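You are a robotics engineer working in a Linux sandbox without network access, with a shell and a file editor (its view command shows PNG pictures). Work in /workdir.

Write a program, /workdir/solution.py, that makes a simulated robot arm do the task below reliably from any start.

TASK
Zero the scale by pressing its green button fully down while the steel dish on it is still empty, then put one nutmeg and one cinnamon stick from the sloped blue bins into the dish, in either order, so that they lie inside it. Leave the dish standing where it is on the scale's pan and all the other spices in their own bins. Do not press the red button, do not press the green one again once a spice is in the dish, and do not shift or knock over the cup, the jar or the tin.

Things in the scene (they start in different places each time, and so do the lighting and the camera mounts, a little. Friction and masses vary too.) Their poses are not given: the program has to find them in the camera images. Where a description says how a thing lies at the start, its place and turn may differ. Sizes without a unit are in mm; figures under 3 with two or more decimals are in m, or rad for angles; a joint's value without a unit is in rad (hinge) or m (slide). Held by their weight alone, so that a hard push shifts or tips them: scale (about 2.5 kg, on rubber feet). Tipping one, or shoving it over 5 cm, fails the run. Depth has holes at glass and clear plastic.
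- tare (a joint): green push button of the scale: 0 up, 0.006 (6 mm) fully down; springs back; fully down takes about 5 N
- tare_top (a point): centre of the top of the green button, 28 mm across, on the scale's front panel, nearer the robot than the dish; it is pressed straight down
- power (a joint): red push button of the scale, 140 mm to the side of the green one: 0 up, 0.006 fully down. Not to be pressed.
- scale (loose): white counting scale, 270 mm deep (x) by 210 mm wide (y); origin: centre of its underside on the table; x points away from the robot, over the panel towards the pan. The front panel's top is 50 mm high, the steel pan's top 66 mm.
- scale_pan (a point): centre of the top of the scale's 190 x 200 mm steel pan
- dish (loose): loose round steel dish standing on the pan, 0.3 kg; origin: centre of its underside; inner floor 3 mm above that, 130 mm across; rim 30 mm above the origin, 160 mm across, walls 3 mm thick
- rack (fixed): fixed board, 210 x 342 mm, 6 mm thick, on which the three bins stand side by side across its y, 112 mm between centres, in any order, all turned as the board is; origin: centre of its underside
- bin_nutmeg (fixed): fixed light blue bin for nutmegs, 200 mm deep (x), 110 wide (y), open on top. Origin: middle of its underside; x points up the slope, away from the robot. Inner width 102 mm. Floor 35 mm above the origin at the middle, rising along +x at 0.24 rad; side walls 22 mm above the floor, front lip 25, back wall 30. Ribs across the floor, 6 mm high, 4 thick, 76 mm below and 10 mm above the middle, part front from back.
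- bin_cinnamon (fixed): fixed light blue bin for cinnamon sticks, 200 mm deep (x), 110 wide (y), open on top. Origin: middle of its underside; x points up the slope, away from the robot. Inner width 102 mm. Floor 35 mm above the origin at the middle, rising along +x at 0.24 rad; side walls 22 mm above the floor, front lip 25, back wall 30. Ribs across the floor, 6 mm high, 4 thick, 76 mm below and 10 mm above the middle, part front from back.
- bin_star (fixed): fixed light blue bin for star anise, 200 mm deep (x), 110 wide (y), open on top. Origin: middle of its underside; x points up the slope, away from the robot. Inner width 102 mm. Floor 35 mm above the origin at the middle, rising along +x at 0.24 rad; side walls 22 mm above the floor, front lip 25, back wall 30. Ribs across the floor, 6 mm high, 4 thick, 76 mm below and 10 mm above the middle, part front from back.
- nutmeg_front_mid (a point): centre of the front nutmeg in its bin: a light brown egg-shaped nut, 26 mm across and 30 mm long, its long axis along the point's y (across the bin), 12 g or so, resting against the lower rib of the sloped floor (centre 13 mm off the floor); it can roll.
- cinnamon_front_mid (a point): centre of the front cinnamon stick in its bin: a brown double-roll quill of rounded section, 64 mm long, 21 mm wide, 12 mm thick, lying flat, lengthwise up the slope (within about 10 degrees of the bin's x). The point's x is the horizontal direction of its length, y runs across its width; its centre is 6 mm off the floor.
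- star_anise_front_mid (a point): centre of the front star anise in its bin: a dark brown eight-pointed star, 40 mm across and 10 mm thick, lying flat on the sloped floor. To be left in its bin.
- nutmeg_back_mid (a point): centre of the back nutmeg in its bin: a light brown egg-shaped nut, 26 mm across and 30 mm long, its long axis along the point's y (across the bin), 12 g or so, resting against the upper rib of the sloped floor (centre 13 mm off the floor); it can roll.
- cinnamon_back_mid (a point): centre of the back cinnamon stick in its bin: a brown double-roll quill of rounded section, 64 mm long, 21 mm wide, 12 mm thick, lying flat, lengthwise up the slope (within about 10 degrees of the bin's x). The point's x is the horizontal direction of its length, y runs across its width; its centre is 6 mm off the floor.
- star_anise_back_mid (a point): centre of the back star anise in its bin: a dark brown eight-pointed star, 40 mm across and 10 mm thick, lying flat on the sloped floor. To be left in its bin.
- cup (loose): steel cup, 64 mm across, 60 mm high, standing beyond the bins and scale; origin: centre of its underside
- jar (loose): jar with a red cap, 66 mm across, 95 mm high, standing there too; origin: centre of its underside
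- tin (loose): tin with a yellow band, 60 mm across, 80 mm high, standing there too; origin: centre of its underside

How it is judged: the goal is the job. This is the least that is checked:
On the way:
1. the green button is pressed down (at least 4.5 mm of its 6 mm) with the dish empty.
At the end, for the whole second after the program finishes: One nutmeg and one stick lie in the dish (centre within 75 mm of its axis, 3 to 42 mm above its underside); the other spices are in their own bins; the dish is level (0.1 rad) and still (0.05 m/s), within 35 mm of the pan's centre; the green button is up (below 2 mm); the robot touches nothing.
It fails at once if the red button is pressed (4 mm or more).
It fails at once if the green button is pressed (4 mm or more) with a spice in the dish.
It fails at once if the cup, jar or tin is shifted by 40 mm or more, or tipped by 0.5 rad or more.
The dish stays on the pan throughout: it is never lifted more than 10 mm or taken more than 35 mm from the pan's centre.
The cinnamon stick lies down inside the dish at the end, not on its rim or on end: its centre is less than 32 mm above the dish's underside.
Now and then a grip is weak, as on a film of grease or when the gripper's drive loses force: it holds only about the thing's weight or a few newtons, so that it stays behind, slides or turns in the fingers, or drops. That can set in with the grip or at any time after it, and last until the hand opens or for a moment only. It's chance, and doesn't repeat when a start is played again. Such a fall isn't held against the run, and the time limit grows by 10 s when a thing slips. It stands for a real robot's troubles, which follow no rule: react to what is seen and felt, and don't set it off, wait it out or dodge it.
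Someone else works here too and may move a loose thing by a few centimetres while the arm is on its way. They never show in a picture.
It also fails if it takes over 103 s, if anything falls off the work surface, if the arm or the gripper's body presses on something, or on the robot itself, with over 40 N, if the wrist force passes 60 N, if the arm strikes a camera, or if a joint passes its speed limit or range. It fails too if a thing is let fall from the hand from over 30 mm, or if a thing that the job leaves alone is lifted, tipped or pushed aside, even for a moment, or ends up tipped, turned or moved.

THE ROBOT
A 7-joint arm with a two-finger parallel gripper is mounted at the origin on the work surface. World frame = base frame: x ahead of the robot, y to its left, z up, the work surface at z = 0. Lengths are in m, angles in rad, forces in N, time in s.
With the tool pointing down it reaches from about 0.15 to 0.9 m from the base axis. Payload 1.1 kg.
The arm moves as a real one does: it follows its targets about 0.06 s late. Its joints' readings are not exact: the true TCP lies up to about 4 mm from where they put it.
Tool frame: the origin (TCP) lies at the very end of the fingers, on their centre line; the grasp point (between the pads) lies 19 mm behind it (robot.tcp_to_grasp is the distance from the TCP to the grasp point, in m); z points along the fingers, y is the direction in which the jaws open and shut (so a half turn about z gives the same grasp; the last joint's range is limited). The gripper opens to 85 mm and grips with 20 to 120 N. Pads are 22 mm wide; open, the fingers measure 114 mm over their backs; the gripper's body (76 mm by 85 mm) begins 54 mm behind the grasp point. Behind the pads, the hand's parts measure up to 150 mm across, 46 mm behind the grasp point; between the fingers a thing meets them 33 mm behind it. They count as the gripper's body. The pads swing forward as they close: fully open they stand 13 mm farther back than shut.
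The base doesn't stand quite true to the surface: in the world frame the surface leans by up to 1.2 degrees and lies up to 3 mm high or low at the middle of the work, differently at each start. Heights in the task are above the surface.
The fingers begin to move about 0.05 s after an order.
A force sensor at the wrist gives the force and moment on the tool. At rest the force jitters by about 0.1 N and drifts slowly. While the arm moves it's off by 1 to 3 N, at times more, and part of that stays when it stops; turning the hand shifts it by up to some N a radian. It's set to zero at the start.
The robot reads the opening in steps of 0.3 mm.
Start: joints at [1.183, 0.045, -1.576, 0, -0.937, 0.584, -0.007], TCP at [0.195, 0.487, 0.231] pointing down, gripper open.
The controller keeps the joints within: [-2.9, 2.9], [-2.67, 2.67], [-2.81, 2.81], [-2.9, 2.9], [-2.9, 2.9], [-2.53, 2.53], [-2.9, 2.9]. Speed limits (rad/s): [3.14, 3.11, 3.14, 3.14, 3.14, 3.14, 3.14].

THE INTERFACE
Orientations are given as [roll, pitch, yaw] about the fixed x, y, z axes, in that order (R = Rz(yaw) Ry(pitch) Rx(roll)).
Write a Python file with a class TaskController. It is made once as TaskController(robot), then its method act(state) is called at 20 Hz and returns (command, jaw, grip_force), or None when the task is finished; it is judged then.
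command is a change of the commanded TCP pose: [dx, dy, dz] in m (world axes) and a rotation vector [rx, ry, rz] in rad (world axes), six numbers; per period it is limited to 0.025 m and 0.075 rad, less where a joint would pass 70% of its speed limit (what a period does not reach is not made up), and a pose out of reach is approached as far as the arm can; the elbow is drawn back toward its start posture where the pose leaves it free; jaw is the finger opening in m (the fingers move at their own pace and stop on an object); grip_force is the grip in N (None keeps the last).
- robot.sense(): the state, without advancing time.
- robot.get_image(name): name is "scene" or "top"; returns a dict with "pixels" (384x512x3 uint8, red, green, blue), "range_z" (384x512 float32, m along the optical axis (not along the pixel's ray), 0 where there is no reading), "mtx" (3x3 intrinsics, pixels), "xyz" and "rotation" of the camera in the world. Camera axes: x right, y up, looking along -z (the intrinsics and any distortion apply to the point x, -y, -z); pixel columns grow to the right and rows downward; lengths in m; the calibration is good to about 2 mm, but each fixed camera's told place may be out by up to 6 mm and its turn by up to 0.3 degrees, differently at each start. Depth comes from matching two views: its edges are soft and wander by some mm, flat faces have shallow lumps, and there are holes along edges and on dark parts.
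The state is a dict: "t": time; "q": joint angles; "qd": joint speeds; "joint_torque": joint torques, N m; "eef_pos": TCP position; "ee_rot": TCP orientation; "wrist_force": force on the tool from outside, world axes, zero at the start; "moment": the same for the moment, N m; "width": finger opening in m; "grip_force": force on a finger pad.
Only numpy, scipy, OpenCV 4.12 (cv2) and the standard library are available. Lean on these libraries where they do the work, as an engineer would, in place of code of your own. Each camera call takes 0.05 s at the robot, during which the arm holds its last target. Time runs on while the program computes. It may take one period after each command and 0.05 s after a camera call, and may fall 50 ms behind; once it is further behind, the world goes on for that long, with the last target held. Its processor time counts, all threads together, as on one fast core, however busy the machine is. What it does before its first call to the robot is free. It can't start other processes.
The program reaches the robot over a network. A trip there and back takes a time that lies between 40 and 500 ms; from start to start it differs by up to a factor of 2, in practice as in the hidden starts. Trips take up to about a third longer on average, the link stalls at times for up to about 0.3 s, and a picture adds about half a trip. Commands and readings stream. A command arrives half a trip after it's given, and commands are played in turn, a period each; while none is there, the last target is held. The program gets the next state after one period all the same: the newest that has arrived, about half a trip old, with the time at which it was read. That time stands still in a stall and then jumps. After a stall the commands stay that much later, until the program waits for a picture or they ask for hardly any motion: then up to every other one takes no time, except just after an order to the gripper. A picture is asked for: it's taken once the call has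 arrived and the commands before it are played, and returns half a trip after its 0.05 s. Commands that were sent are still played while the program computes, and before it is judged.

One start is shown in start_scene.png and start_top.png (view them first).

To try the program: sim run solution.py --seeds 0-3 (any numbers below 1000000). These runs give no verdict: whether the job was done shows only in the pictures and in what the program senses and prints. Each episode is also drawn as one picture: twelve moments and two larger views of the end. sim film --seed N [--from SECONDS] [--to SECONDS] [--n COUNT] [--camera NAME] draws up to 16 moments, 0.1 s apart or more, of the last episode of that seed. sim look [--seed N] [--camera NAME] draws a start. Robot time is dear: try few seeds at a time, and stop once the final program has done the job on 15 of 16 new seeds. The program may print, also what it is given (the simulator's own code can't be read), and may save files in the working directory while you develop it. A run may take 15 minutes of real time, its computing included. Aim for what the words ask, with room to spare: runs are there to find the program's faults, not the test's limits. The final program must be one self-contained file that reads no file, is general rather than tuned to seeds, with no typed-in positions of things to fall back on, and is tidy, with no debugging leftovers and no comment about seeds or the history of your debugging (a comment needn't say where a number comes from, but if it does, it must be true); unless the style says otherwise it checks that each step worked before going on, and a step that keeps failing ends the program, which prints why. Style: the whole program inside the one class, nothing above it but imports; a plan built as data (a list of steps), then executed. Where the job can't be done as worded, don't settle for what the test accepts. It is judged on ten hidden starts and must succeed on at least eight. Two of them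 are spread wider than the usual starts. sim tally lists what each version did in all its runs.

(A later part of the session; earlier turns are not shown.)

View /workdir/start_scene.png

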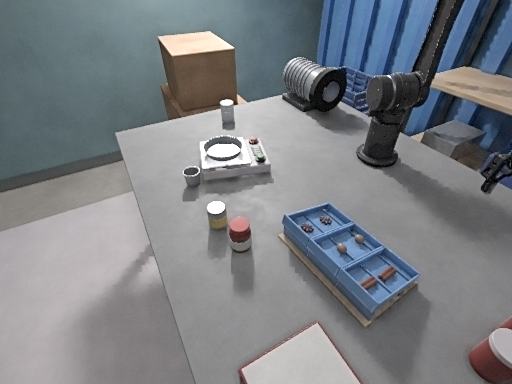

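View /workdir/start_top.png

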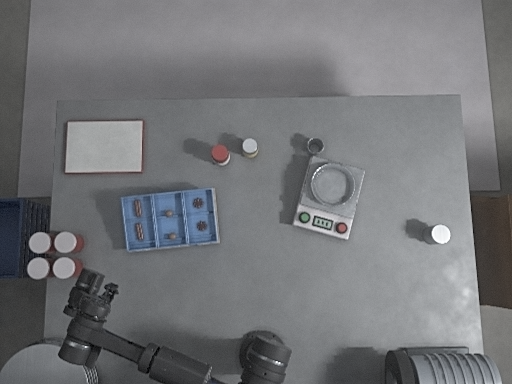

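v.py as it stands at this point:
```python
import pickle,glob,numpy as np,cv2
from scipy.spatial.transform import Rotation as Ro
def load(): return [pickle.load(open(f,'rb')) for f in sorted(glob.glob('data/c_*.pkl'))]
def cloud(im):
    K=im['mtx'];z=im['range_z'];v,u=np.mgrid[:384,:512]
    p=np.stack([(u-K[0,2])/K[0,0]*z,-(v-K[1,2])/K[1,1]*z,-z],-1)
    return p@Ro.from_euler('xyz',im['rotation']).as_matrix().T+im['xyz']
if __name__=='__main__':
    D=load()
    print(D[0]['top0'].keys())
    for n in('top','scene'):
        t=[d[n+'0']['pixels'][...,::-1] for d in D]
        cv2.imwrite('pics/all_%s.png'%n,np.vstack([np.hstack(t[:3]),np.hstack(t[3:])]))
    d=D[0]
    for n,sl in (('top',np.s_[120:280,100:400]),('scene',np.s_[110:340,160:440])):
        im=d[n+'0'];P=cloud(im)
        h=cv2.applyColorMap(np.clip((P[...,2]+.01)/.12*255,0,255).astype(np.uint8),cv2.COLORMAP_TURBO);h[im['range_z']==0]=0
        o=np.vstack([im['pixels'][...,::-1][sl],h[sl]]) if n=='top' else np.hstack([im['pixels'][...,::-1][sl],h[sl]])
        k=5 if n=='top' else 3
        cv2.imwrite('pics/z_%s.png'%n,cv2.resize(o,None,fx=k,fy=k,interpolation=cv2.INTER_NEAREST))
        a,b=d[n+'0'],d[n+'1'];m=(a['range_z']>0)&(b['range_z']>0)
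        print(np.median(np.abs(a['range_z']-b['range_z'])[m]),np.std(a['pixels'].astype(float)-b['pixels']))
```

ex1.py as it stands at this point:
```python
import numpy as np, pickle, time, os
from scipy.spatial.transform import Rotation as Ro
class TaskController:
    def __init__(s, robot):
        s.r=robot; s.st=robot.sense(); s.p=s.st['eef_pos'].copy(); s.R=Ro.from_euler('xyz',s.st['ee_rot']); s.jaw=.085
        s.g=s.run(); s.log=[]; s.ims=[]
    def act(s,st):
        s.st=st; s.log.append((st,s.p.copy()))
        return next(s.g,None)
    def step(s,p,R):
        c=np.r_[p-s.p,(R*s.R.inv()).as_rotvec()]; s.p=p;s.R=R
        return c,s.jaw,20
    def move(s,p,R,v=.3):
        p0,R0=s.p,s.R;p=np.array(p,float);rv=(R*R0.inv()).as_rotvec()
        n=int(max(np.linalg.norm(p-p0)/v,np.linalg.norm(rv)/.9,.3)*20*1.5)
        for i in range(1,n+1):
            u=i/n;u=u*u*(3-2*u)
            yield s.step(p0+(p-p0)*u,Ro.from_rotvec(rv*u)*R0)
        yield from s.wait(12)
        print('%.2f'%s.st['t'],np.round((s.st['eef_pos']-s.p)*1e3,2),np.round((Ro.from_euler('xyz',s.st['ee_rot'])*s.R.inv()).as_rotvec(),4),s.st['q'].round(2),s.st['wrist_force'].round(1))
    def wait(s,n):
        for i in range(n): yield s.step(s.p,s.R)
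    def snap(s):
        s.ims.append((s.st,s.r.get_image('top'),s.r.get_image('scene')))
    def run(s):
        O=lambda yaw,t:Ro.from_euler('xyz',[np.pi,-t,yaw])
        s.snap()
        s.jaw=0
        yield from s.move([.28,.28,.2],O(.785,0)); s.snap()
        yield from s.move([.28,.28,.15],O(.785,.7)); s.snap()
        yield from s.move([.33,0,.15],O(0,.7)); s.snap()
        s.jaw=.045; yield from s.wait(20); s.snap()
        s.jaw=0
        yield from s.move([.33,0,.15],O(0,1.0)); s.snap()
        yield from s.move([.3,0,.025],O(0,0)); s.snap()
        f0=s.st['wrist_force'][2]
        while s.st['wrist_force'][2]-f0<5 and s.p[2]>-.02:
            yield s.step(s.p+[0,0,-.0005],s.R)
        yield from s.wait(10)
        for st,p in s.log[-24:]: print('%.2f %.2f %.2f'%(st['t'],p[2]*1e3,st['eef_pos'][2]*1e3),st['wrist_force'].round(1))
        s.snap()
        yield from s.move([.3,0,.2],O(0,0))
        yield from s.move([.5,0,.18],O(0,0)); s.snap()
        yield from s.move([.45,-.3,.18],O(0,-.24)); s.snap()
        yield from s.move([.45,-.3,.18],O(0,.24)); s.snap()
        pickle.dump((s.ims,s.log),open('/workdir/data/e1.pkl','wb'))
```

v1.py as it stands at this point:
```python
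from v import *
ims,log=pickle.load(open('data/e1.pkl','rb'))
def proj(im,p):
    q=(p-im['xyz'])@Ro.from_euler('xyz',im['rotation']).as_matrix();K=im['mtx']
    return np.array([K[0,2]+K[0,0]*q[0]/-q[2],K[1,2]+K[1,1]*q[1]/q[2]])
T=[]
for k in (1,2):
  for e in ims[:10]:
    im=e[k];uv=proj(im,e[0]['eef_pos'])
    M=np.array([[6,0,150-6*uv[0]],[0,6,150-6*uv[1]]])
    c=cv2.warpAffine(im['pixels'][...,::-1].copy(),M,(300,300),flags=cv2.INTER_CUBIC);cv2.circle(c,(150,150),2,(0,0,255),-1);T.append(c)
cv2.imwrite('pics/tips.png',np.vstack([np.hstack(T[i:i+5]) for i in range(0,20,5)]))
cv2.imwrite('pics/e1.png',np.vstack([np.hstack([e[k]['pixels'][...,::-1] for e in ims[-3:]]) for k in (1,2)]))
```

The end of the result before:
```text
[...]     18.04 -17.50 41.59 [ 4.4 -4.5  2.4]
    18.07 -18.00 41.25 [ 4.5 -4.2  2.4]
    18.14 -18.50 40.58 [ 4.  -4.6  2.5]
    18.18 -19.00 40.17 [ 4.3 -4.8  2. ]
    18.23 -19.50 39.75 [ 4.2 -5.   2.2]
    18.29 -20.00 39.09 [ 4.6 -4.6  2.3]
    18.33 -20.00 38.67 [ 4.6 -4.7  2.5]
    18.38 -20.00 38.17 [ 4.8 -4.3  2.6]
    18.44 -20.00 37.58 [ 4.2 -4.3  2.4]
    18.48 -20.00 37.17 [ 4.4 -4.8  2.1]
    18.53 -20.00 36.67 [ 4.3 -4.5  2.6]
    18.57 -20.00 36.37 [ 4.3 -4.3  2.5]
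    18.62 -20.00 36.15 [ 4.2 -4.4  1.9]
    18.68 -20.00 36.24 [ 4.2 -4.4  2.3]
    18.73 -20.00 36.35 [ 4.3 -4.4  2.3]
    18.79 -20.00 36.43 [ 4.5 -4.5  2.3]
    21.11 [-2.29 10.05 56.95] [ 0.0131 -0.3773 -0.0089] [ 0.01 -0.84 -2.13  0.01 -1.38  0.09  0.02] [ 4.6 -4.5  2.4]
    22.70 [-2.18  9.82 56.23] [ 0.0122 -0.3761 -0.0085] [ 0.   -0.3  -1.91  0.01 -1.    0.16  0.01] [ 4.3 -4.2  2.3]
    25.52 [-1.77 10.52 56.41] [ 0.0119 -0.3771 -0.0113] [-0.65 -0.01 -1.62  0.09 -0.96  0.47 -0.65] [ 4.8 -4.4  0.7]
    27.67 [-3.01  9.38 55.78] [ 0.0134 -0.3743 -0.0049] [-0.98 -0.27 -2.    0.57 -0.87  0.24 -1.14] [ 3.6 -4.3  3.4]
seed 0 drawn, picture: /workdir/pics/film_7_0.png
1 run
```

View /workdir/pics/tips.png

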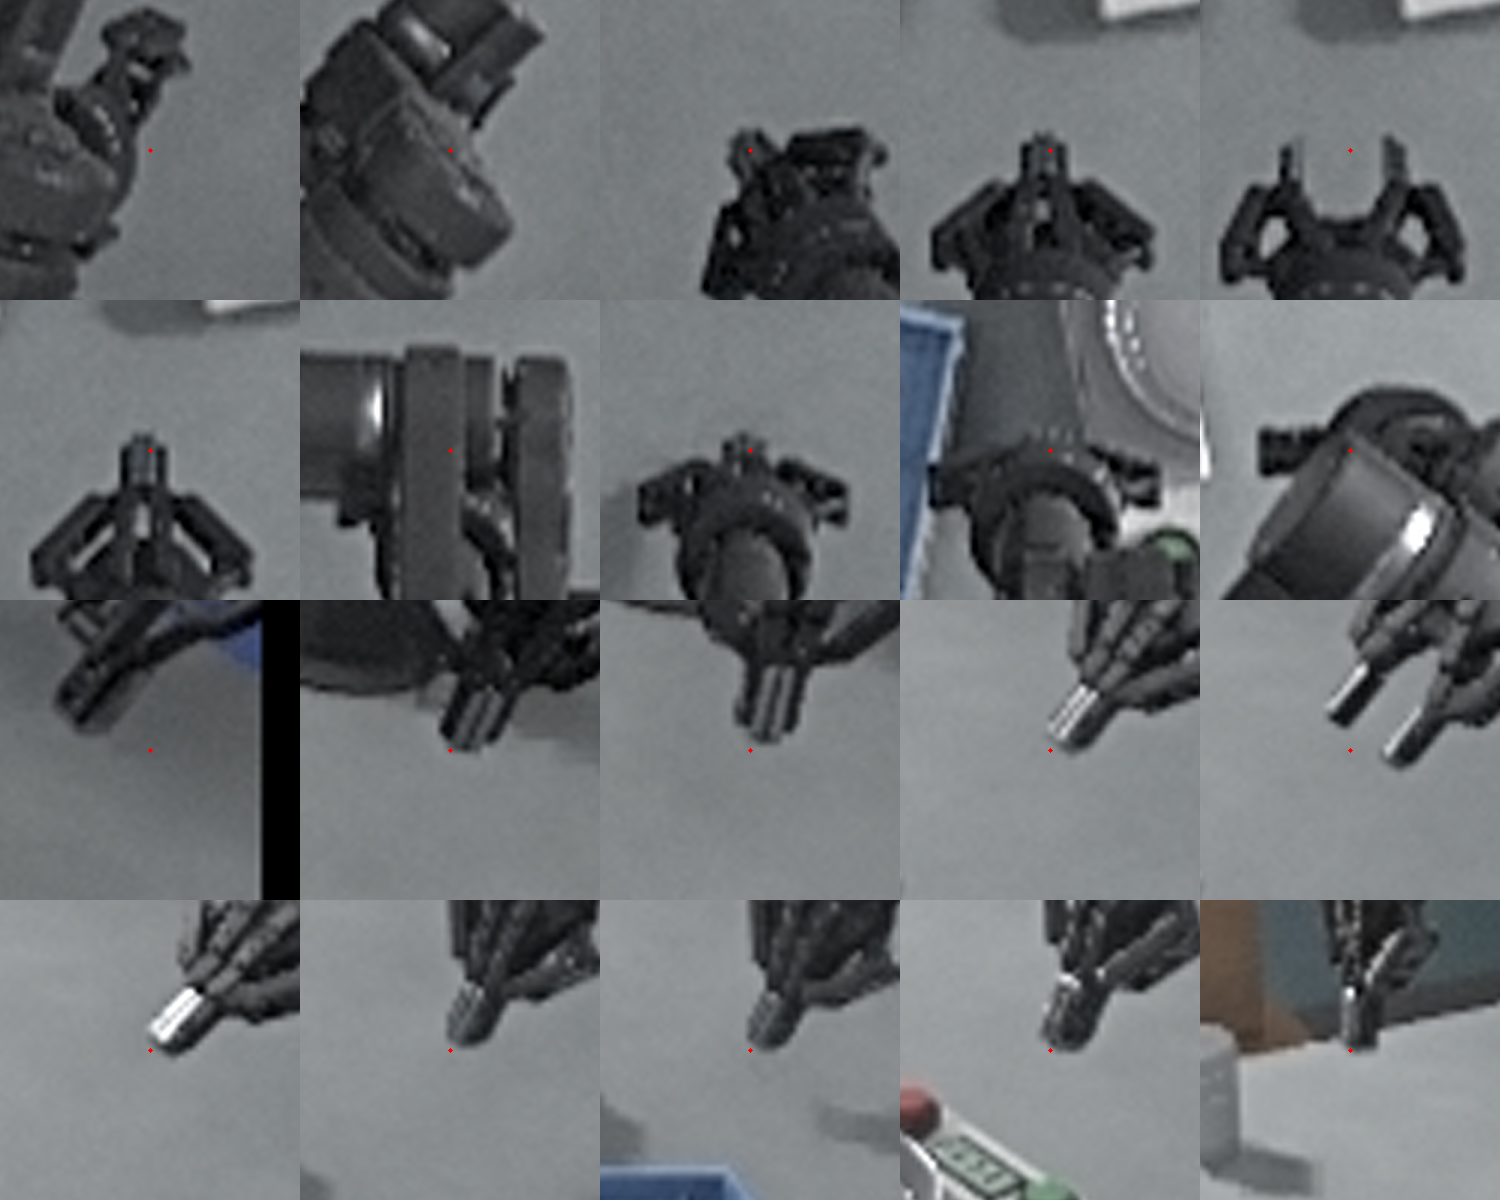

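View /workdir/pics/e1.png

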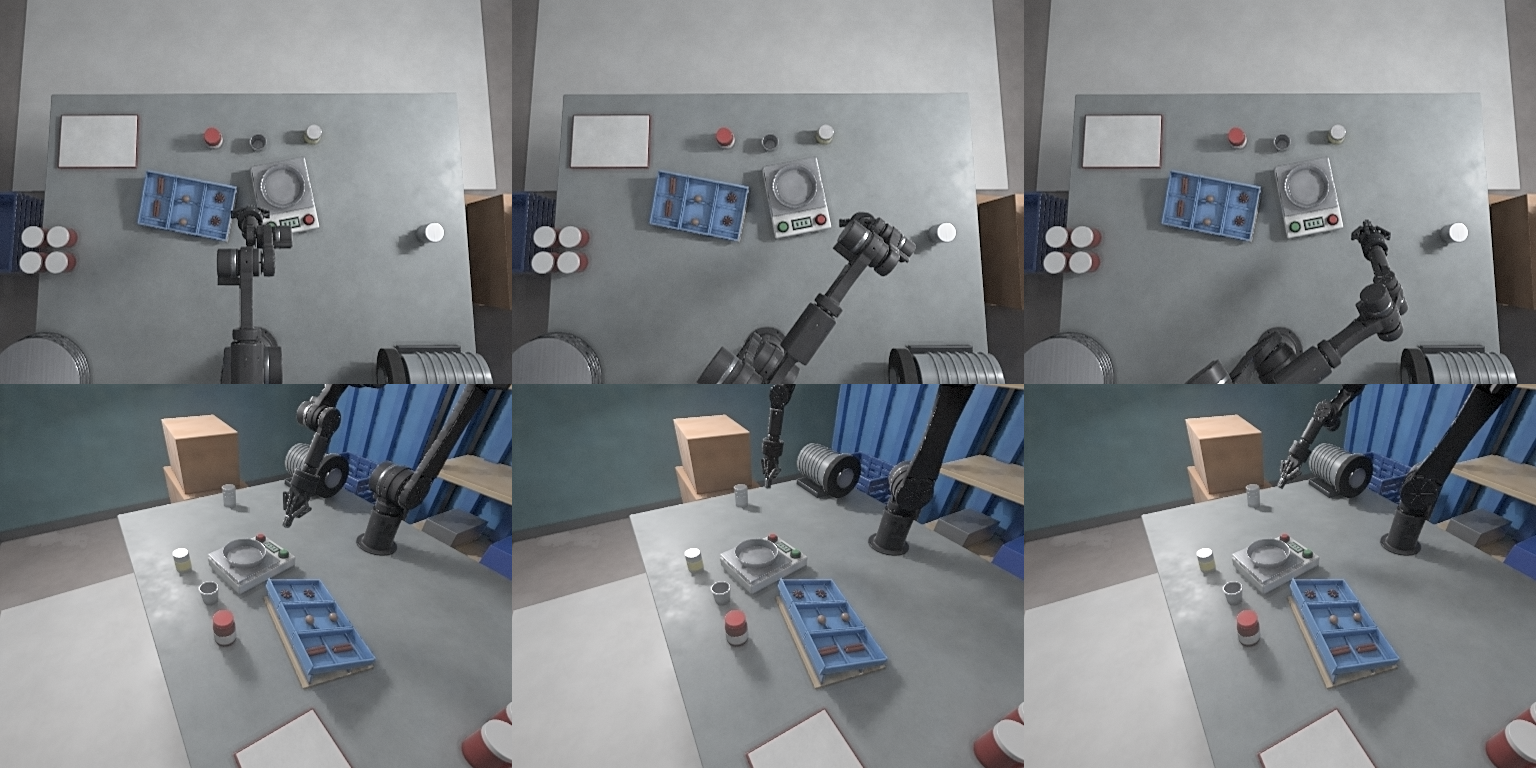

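```bash
cd /workdir; python3 - <<'E'
s=open('ex1.py').read()
a=s.index("        s.jaw=0\n"); b=s.index("        pickle.dump")
s=s[:a]+'''        s.jaw=0
        yield from s.move([.40,0,.2],O(0,.6)); s.snap()
        yield from s.move([.40,0,.2],O(.6,.6)); s.snap()
        yield from s.move([.40,0,.2],O(-.6,.6)); s.snap()
        yield from s.move([.40,0,.2],O(0,.6)); s.snap()
        yield from s.move([.33,0,.1],O(0,0))
        yield from s.move([.33,0,.012],O(0,0))
        f0=s.st['wrist_force'][2]
        while s.st['wrist_force'][2]-f0<4 and s.p[2]>-.02:
            yield s.step(s.p+[0,0,-.0003],s.R)
        yield from s.wait(20)
        for st,p in s.log[-34:]: print('%.2f %.2f %.2f'%(st['t'],p[2]*1e3,st['eef_pos'][2]*1e3),st['wrist_force'].round(1),st['width'])
        yield from s.move([.33,0,.1],O(0,0))
'''+s[b:].replace('e1.pkl','e2.pkl')
open('ex2.py','w').write(s)
E
sim run ex2.py --seeds 0; sed -e 's/e1.pkl/e2.pkl/' -e 's/ims\[:10\]/ims[:5]/' -e 's/range(0,20,5)/range(0,10,5)/' v1.py > v2.py; python3 v2.py
```

View /workdir/pics/tips.png

```text
seed 0: ran (19.32 s)
  peaks (forces smoothed over 0.04 s; joint_speed as a share of its limit): {'wrist_N': 27.71, 'joint_speed': 0.66}
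  printed:
    3.73 [ 0.3  -0.25  1.04] [-0.0005 -0.0023 -0.0012] [-0.02 -0.81 -2.35  0.01 -0.96  0.04 -0.03] [ 3.4 -4.4  3.2]
    5.89 [-0.19  0.85  0.55] [ 0.0006 -0.0009  0.0013] [-0.59 -0.63 -2.29  0.58 -0.95  0.34 -1.31] [ 2.3 -2.1  3.4]
    9.07 [-0.8   0.36 -0.39] [0.0027 0.0026 0.0598] [ 0.53 -0.64 -2.31 -0.55 -0.97  0.24  1.2 ] [ 3.6 -7.3  3.2]
    11.24 [ 0.05 -0.06  1.26] [-0.0019  0.0014  0.0531] [-0.11 -0.79 -2.33  0.1  -1.02 -0.01 -0.19] [ 3.8 -4.1  3.1]
    13.38 [-1.43  0.42 -1.11] [0.0299 0.0055 0.0434] [-0.05 -0.32 -2.16  0.03 -1.03  0.28 -0.1 ] [ 4.5 -4.2 -0.1]
    14.44 [ 0.22 -0.14 -0.2 ] [0.0284 0.0021 0.0439] [-0.05 -0.18 -2.27  0.03 -0.88  0.18 -0.11] [ 4.5 -4.1 -0.2]
    15.14 7.80 9.69 [ 4.1 -4.   0.1] 0.0
    15.18 7.50 9.29 [ 4.4 -3.9  0.2] 0.0
    15.24 7.20 8.69 [ 4.8 -3.9  0. ] 0.0
    15.28 6.90 8.27 [ 4.6 -4.1  0.1] 0.0
    15.34 6.60 7.73 [ 4.3 -4.3 -0.1] 0.0
    15.40 6.30 7.24 [ 4.5 -4.3  0.3] 0.0
    15.44 6.00 6.92 [ 4.5 -4.2  0.2] 0.0
    15.48 5.70 6.63 [ 4.2 -4.1  0.3] 0.0
    15.54 5.40 6.23 [ 4.4 -4.4  0.1] 0.0
    15.59 5.10 5.89 [ 4.5 -4.4  0.3] 0.0
    15.64 4.80 5.58 [ 4.8 -4.4  0.1] 0.0
    15.68 4.50 5.32 [ 5.  -4.2 -0. ] 0.0
    15.73 4.20 5.01 [ 4.9 -4.   0.4] 0.0
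    15.78 3.90 4.88 [ 3.2 -4.7  9.1] -0.0
    15.83 3.90 4.84 [ 2.5 -4.9 13.5] -0.0
    15.89 3.90 4.82 [ 1.8 -5.2 17.7] -0.0
    15.95 3.90 4.80 [ 0.8 -5.1 23.1] 0.0
    15.98 3.90 4.78 [ 0.4 -5.2 26.1] 0.0
    16.05 3.90 4.77 [-0.1 -5.3 27.7] 0.0
    16.10 3.90 4.77 [ 0.2 -5.2 27.6] 0.0
    16.14 3.90 4.77 [ 0.1 -5.2 27.2] 0.0
    16.18 3.90 4.77 [-0.2 -5.3 27. ] 0.0
    16.25 3.90 4.78 [-0.1 -5.3 26.5] 0.0
    16.30 3.90 4.77 [-0.1 -5.4 26.1] 0.0
    16.34 3.90 4.77 [-0.1 -5.3 25.9] 0.0
    16.38 3.90 4.78 [-0.3 -5.2 25.9] 0.0
    16.40 3.90 4.77 [-0.4 -5.3 25.6] 0.0
    16.48 3.90 4.78 [-0.2 -5.3 25.2] 0.0
    16.54 3.90 4.78 [-0.4 -5.2 24.9] 0.0
    16.58 3.90 4.78 [-0.3 -5.1 24.8] 0.0
    16.64 3.90 4.79 [-0.4 -5.1 24.4] 0.0
    16.70 3.90 4.78 [-0.4 -5.1 24. ] 0.0
    16.75 3.90 4.79 [-0.6 -4.9 23.8] 0.0
    16.78 3.90 4.79 [-0.6 -5.1 23.6] 0.0
    17.83 [-1.62  0.6  -1.65] [0.0304 0.006  0.0435] [-0.05 -0.33 -2.17  0.03 -0.99  0.31 -0.1 ] [ 4.3 -3.9 -0.1]
seed 0 drawn, picture: /workdir/pics/film_8_0.png
1 run
```

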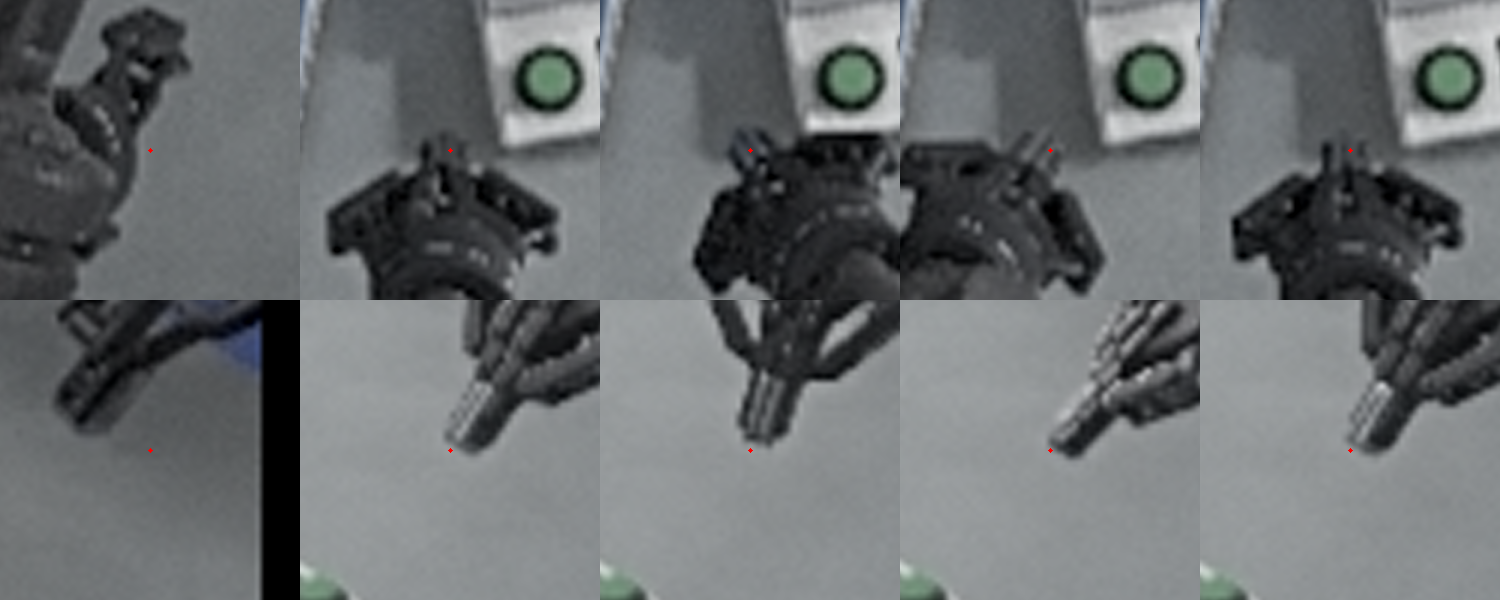

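```bash
cd /workdir; cat > v3.py <<'E'
from v import *
def proj(im,p):
    q=(p-im['xyz'])@Ro.from_euler('xyz',im['rotation']).as_matrix();K=im['mtx']
    return np.stack([K[0,2]+K[0,0]*q[...,0]/-q[...,2],K[1,2]+K[1,1]*q[...,1]/q[...,2]],-1)
a,_=pickle.load(open('data/e1.pkl','rb'));b,_=pickle.load(open('data/e2.pkl','rb'))
T=[]
for e in [a[2],a[3],a[5],b[1],b[2],b[3]]:
    R=Ro.from_euler('xyz',e[0]['ee_rot']).as_matrix()
    z,y=np.mgrid[40:-110:-.25,-80:80:.25]*1e-3
    P=e[0]['eef_pos']+np.stack([0*z+.011,y,z],-1)@R.T
    uv=proj(e[1],P).astype(np.float32)
    c=cv2.remap(e[1]['pixels'][...,::-1].copy(),uv[...,0],uv[...,1],cv2.INTER_CUBIC);c=cv2.convertScaleAbs(c,alpha=1.6)
    c[::40,::4]=(0,255,255);c[::4,::40]=(0,255,255);cv2.circle(c,(320,160),3,(0,0,255),-1);T.append(c)
cv2.imwrite('pics/tips.png',np.vstack([np.hstack(T[:3]),np.hstack(T[3:])]))
for d in load():
    for n in('top0','top1','scene0','scene1'):
        P=cloud(d[n])[d[n]['range_z']>0];P=P[(P[:,0]>.2)&(P[:,0]<.85)&(abs(P[:,1])<.5)&(abs(P[:,2])<.03)]
        A=np.c_[P[:,0]-.55,P[:,1],np.ones(len(P))];m=np.ones(len(P),bool)
        for t in(.015,.01,.008,.008): c=np.linalg.lstsq(A[m],P[m,2],rcond=None)[0];m=abs(A@c-P[:,2])<t
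        print(n,(c*1e3).round(1),end=' ')
    print()
E
python3 v3.py
```

View /workdir/pics/tips.png

```text
top0 [18.4  1.7  0.5] top1 [20.4  2.5  0.6] scene0 [21.5  3.1 -3. ] scene1 [21.6  3.  -3. ] 
top0 [11.1 15.2  6. ] top1 [ 9.1 14.7  5.4] scene0 [ 4.2 18.5 -6.3] scene1 [ 4.2 18.7 -6.4] 
top0 [-19.3   3.7   8.4] top1 [-18.1   4.4   8.1] scene0 [-16.4   1.1  -2.3] scene1 [-16.2   1.4  -2.4] 
top0 [-2.2 13.3  8.1] top1 [-1.7 14.2  7.7] scene0 [-5.1 14.4  9.4] scene1 [-5.3 14.8  9.3] 
top0 [-14.5  -4.5   2. ] top1 [-13.2  -3.7   2.1] scene0 [-14.3  -3.2   6.7] scene1 [-14.4  -3.5   6.8] 
top0 [ 0.  18.2  3.4] top1 [-2.7 18.2  2.8] scene0 [-3.7 14.5 -0.4] scene1 [-3.5 14.8 -0.5]
```

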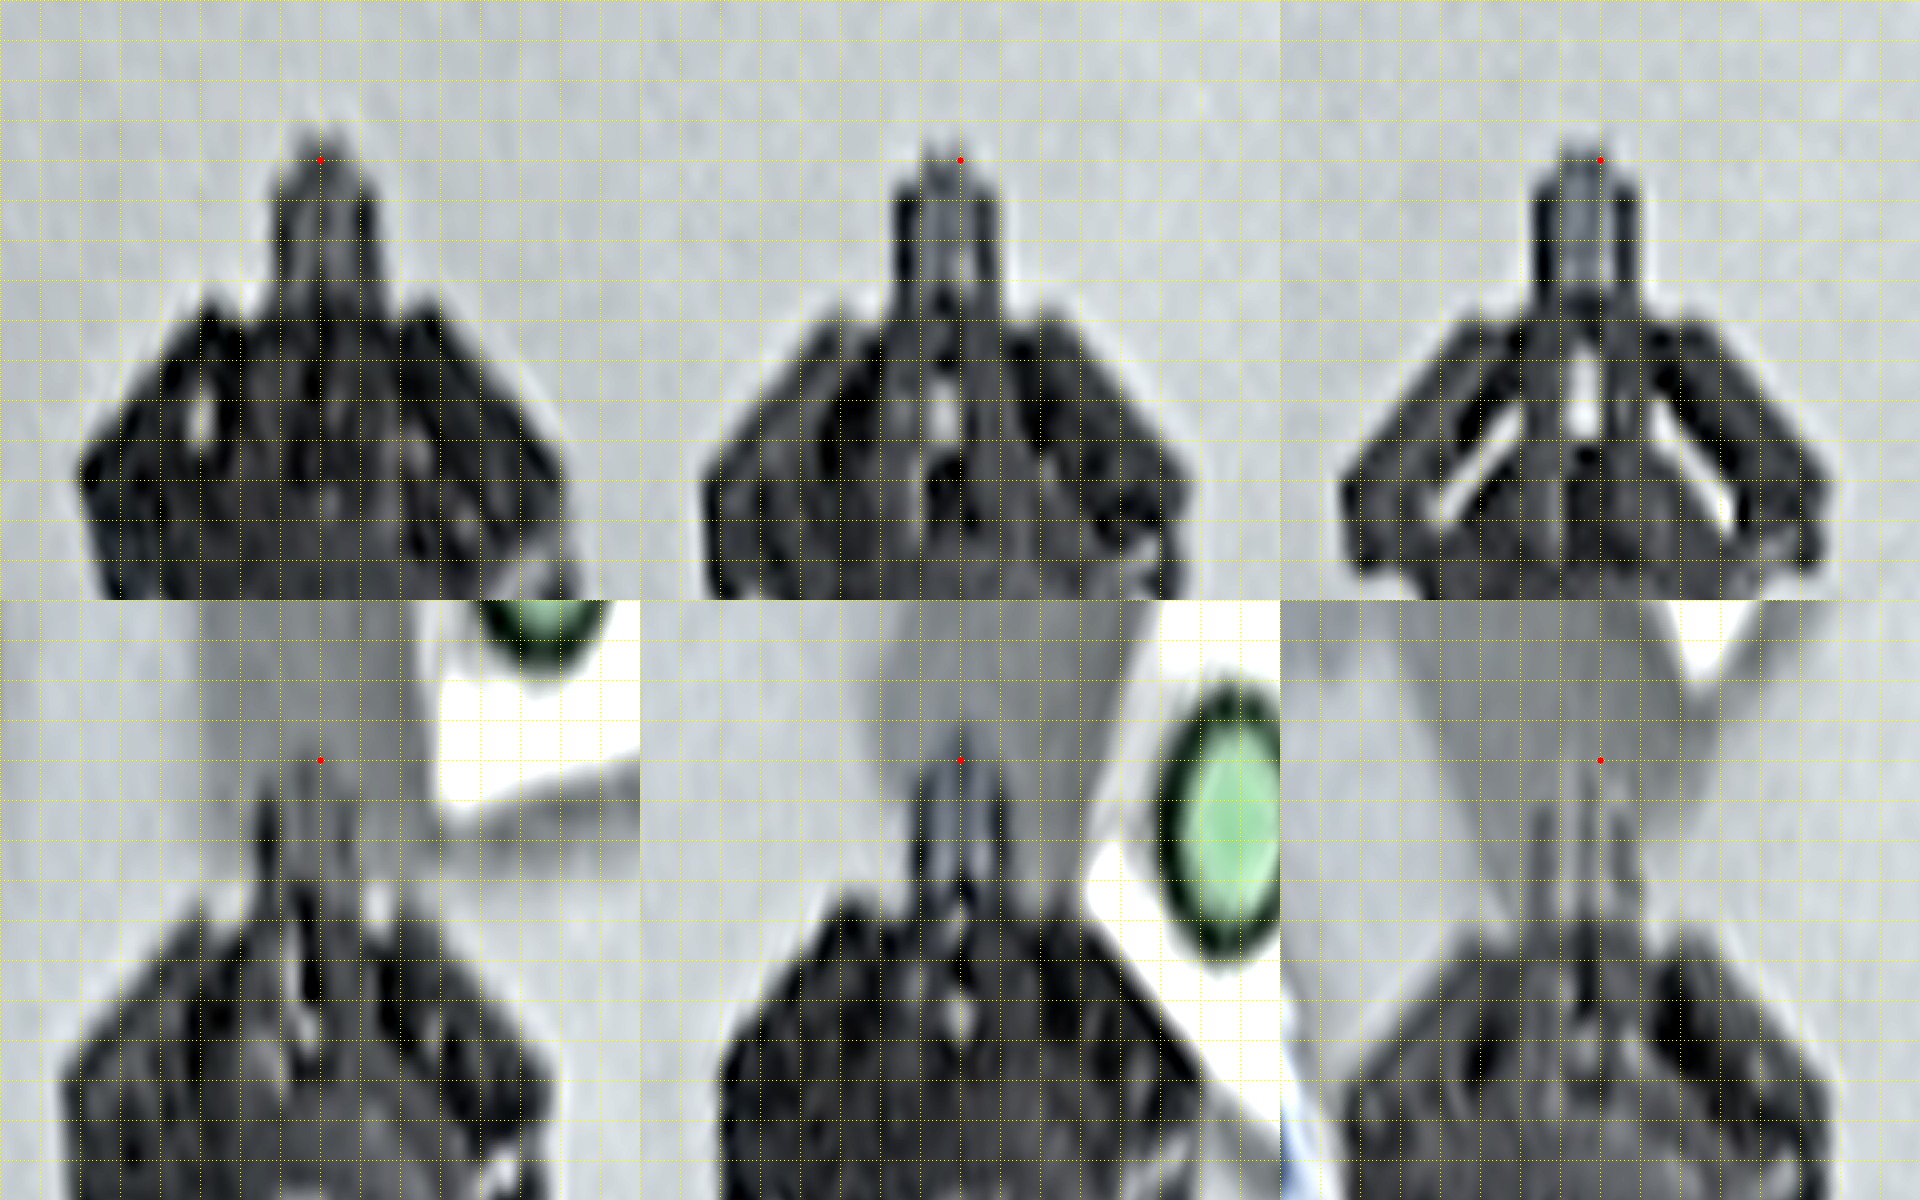

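```bash
cd /workdir; cat > v4.py <<'E'
from v import *
def proj(im,p):
    q=(p-im['xyz'])@Ro.from_euler('xyz',im['rotation']).as_matrix();K=im['mtx']
    return np.stack([K[0,2]+K[0,0]*q[...,0]/-q[...,2],K[1,2]+K[1,1]*q[...,1]/q[...,2]],-1)
for n in('top0','scene0'):
  rows=[]
  for d in load():
    im=d[n];P=cloud(im);m=(P[...,0]>.2)&(P[...,0]<.85)&(abs(P[...,1])<.5)&(abs(P[...,2])<.02)
    w=np.median(im['pixels'][m],0);print(w)
    f=im['pixels']/w
    L=np.log(f+.08)
    br=L[...,0]-L[...,2];gr=L[...,1]-.5*(L[...,0]+L[...,2])
    sl=np.s_[115:275,140:380] if n=='top0' else np.s_[135:295,170:410]
    cm=lambda a,s:cv2.applyColorMap(np.clip(a/s*127+128,0,255).astype(np.uint8),cv2.COLORMAP_TURBO)
    rows.append(np.vstack([im['pixels'][...,::-1][sl],cm(br,.5)[sl],cm(gr,.3)[sl]]))
  cv2.imwrite('pics/col_%s.png'%n,cv2.resize(np.hstack(rows[:4]),None,fx=2,fy=2,interpolation=cv2.INTER_NEAREST))
E
python3 v4.py
```

View /workdir/pics/col_top0.png

View /workdir/pics/col_scene0.png

```text
[126. 130. 135.]
[106. 108. 111.]
[135. 136. 140.]
[127. 132. 134.]
[118. 123. 126.]
[115. 118. 122.]
[156. 155. 157.]
[140. 138. 139.]
[154. 150. 152.]
[134. 137. 139.]
[138. 139. 141.]
[151. 149. 151.]
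```

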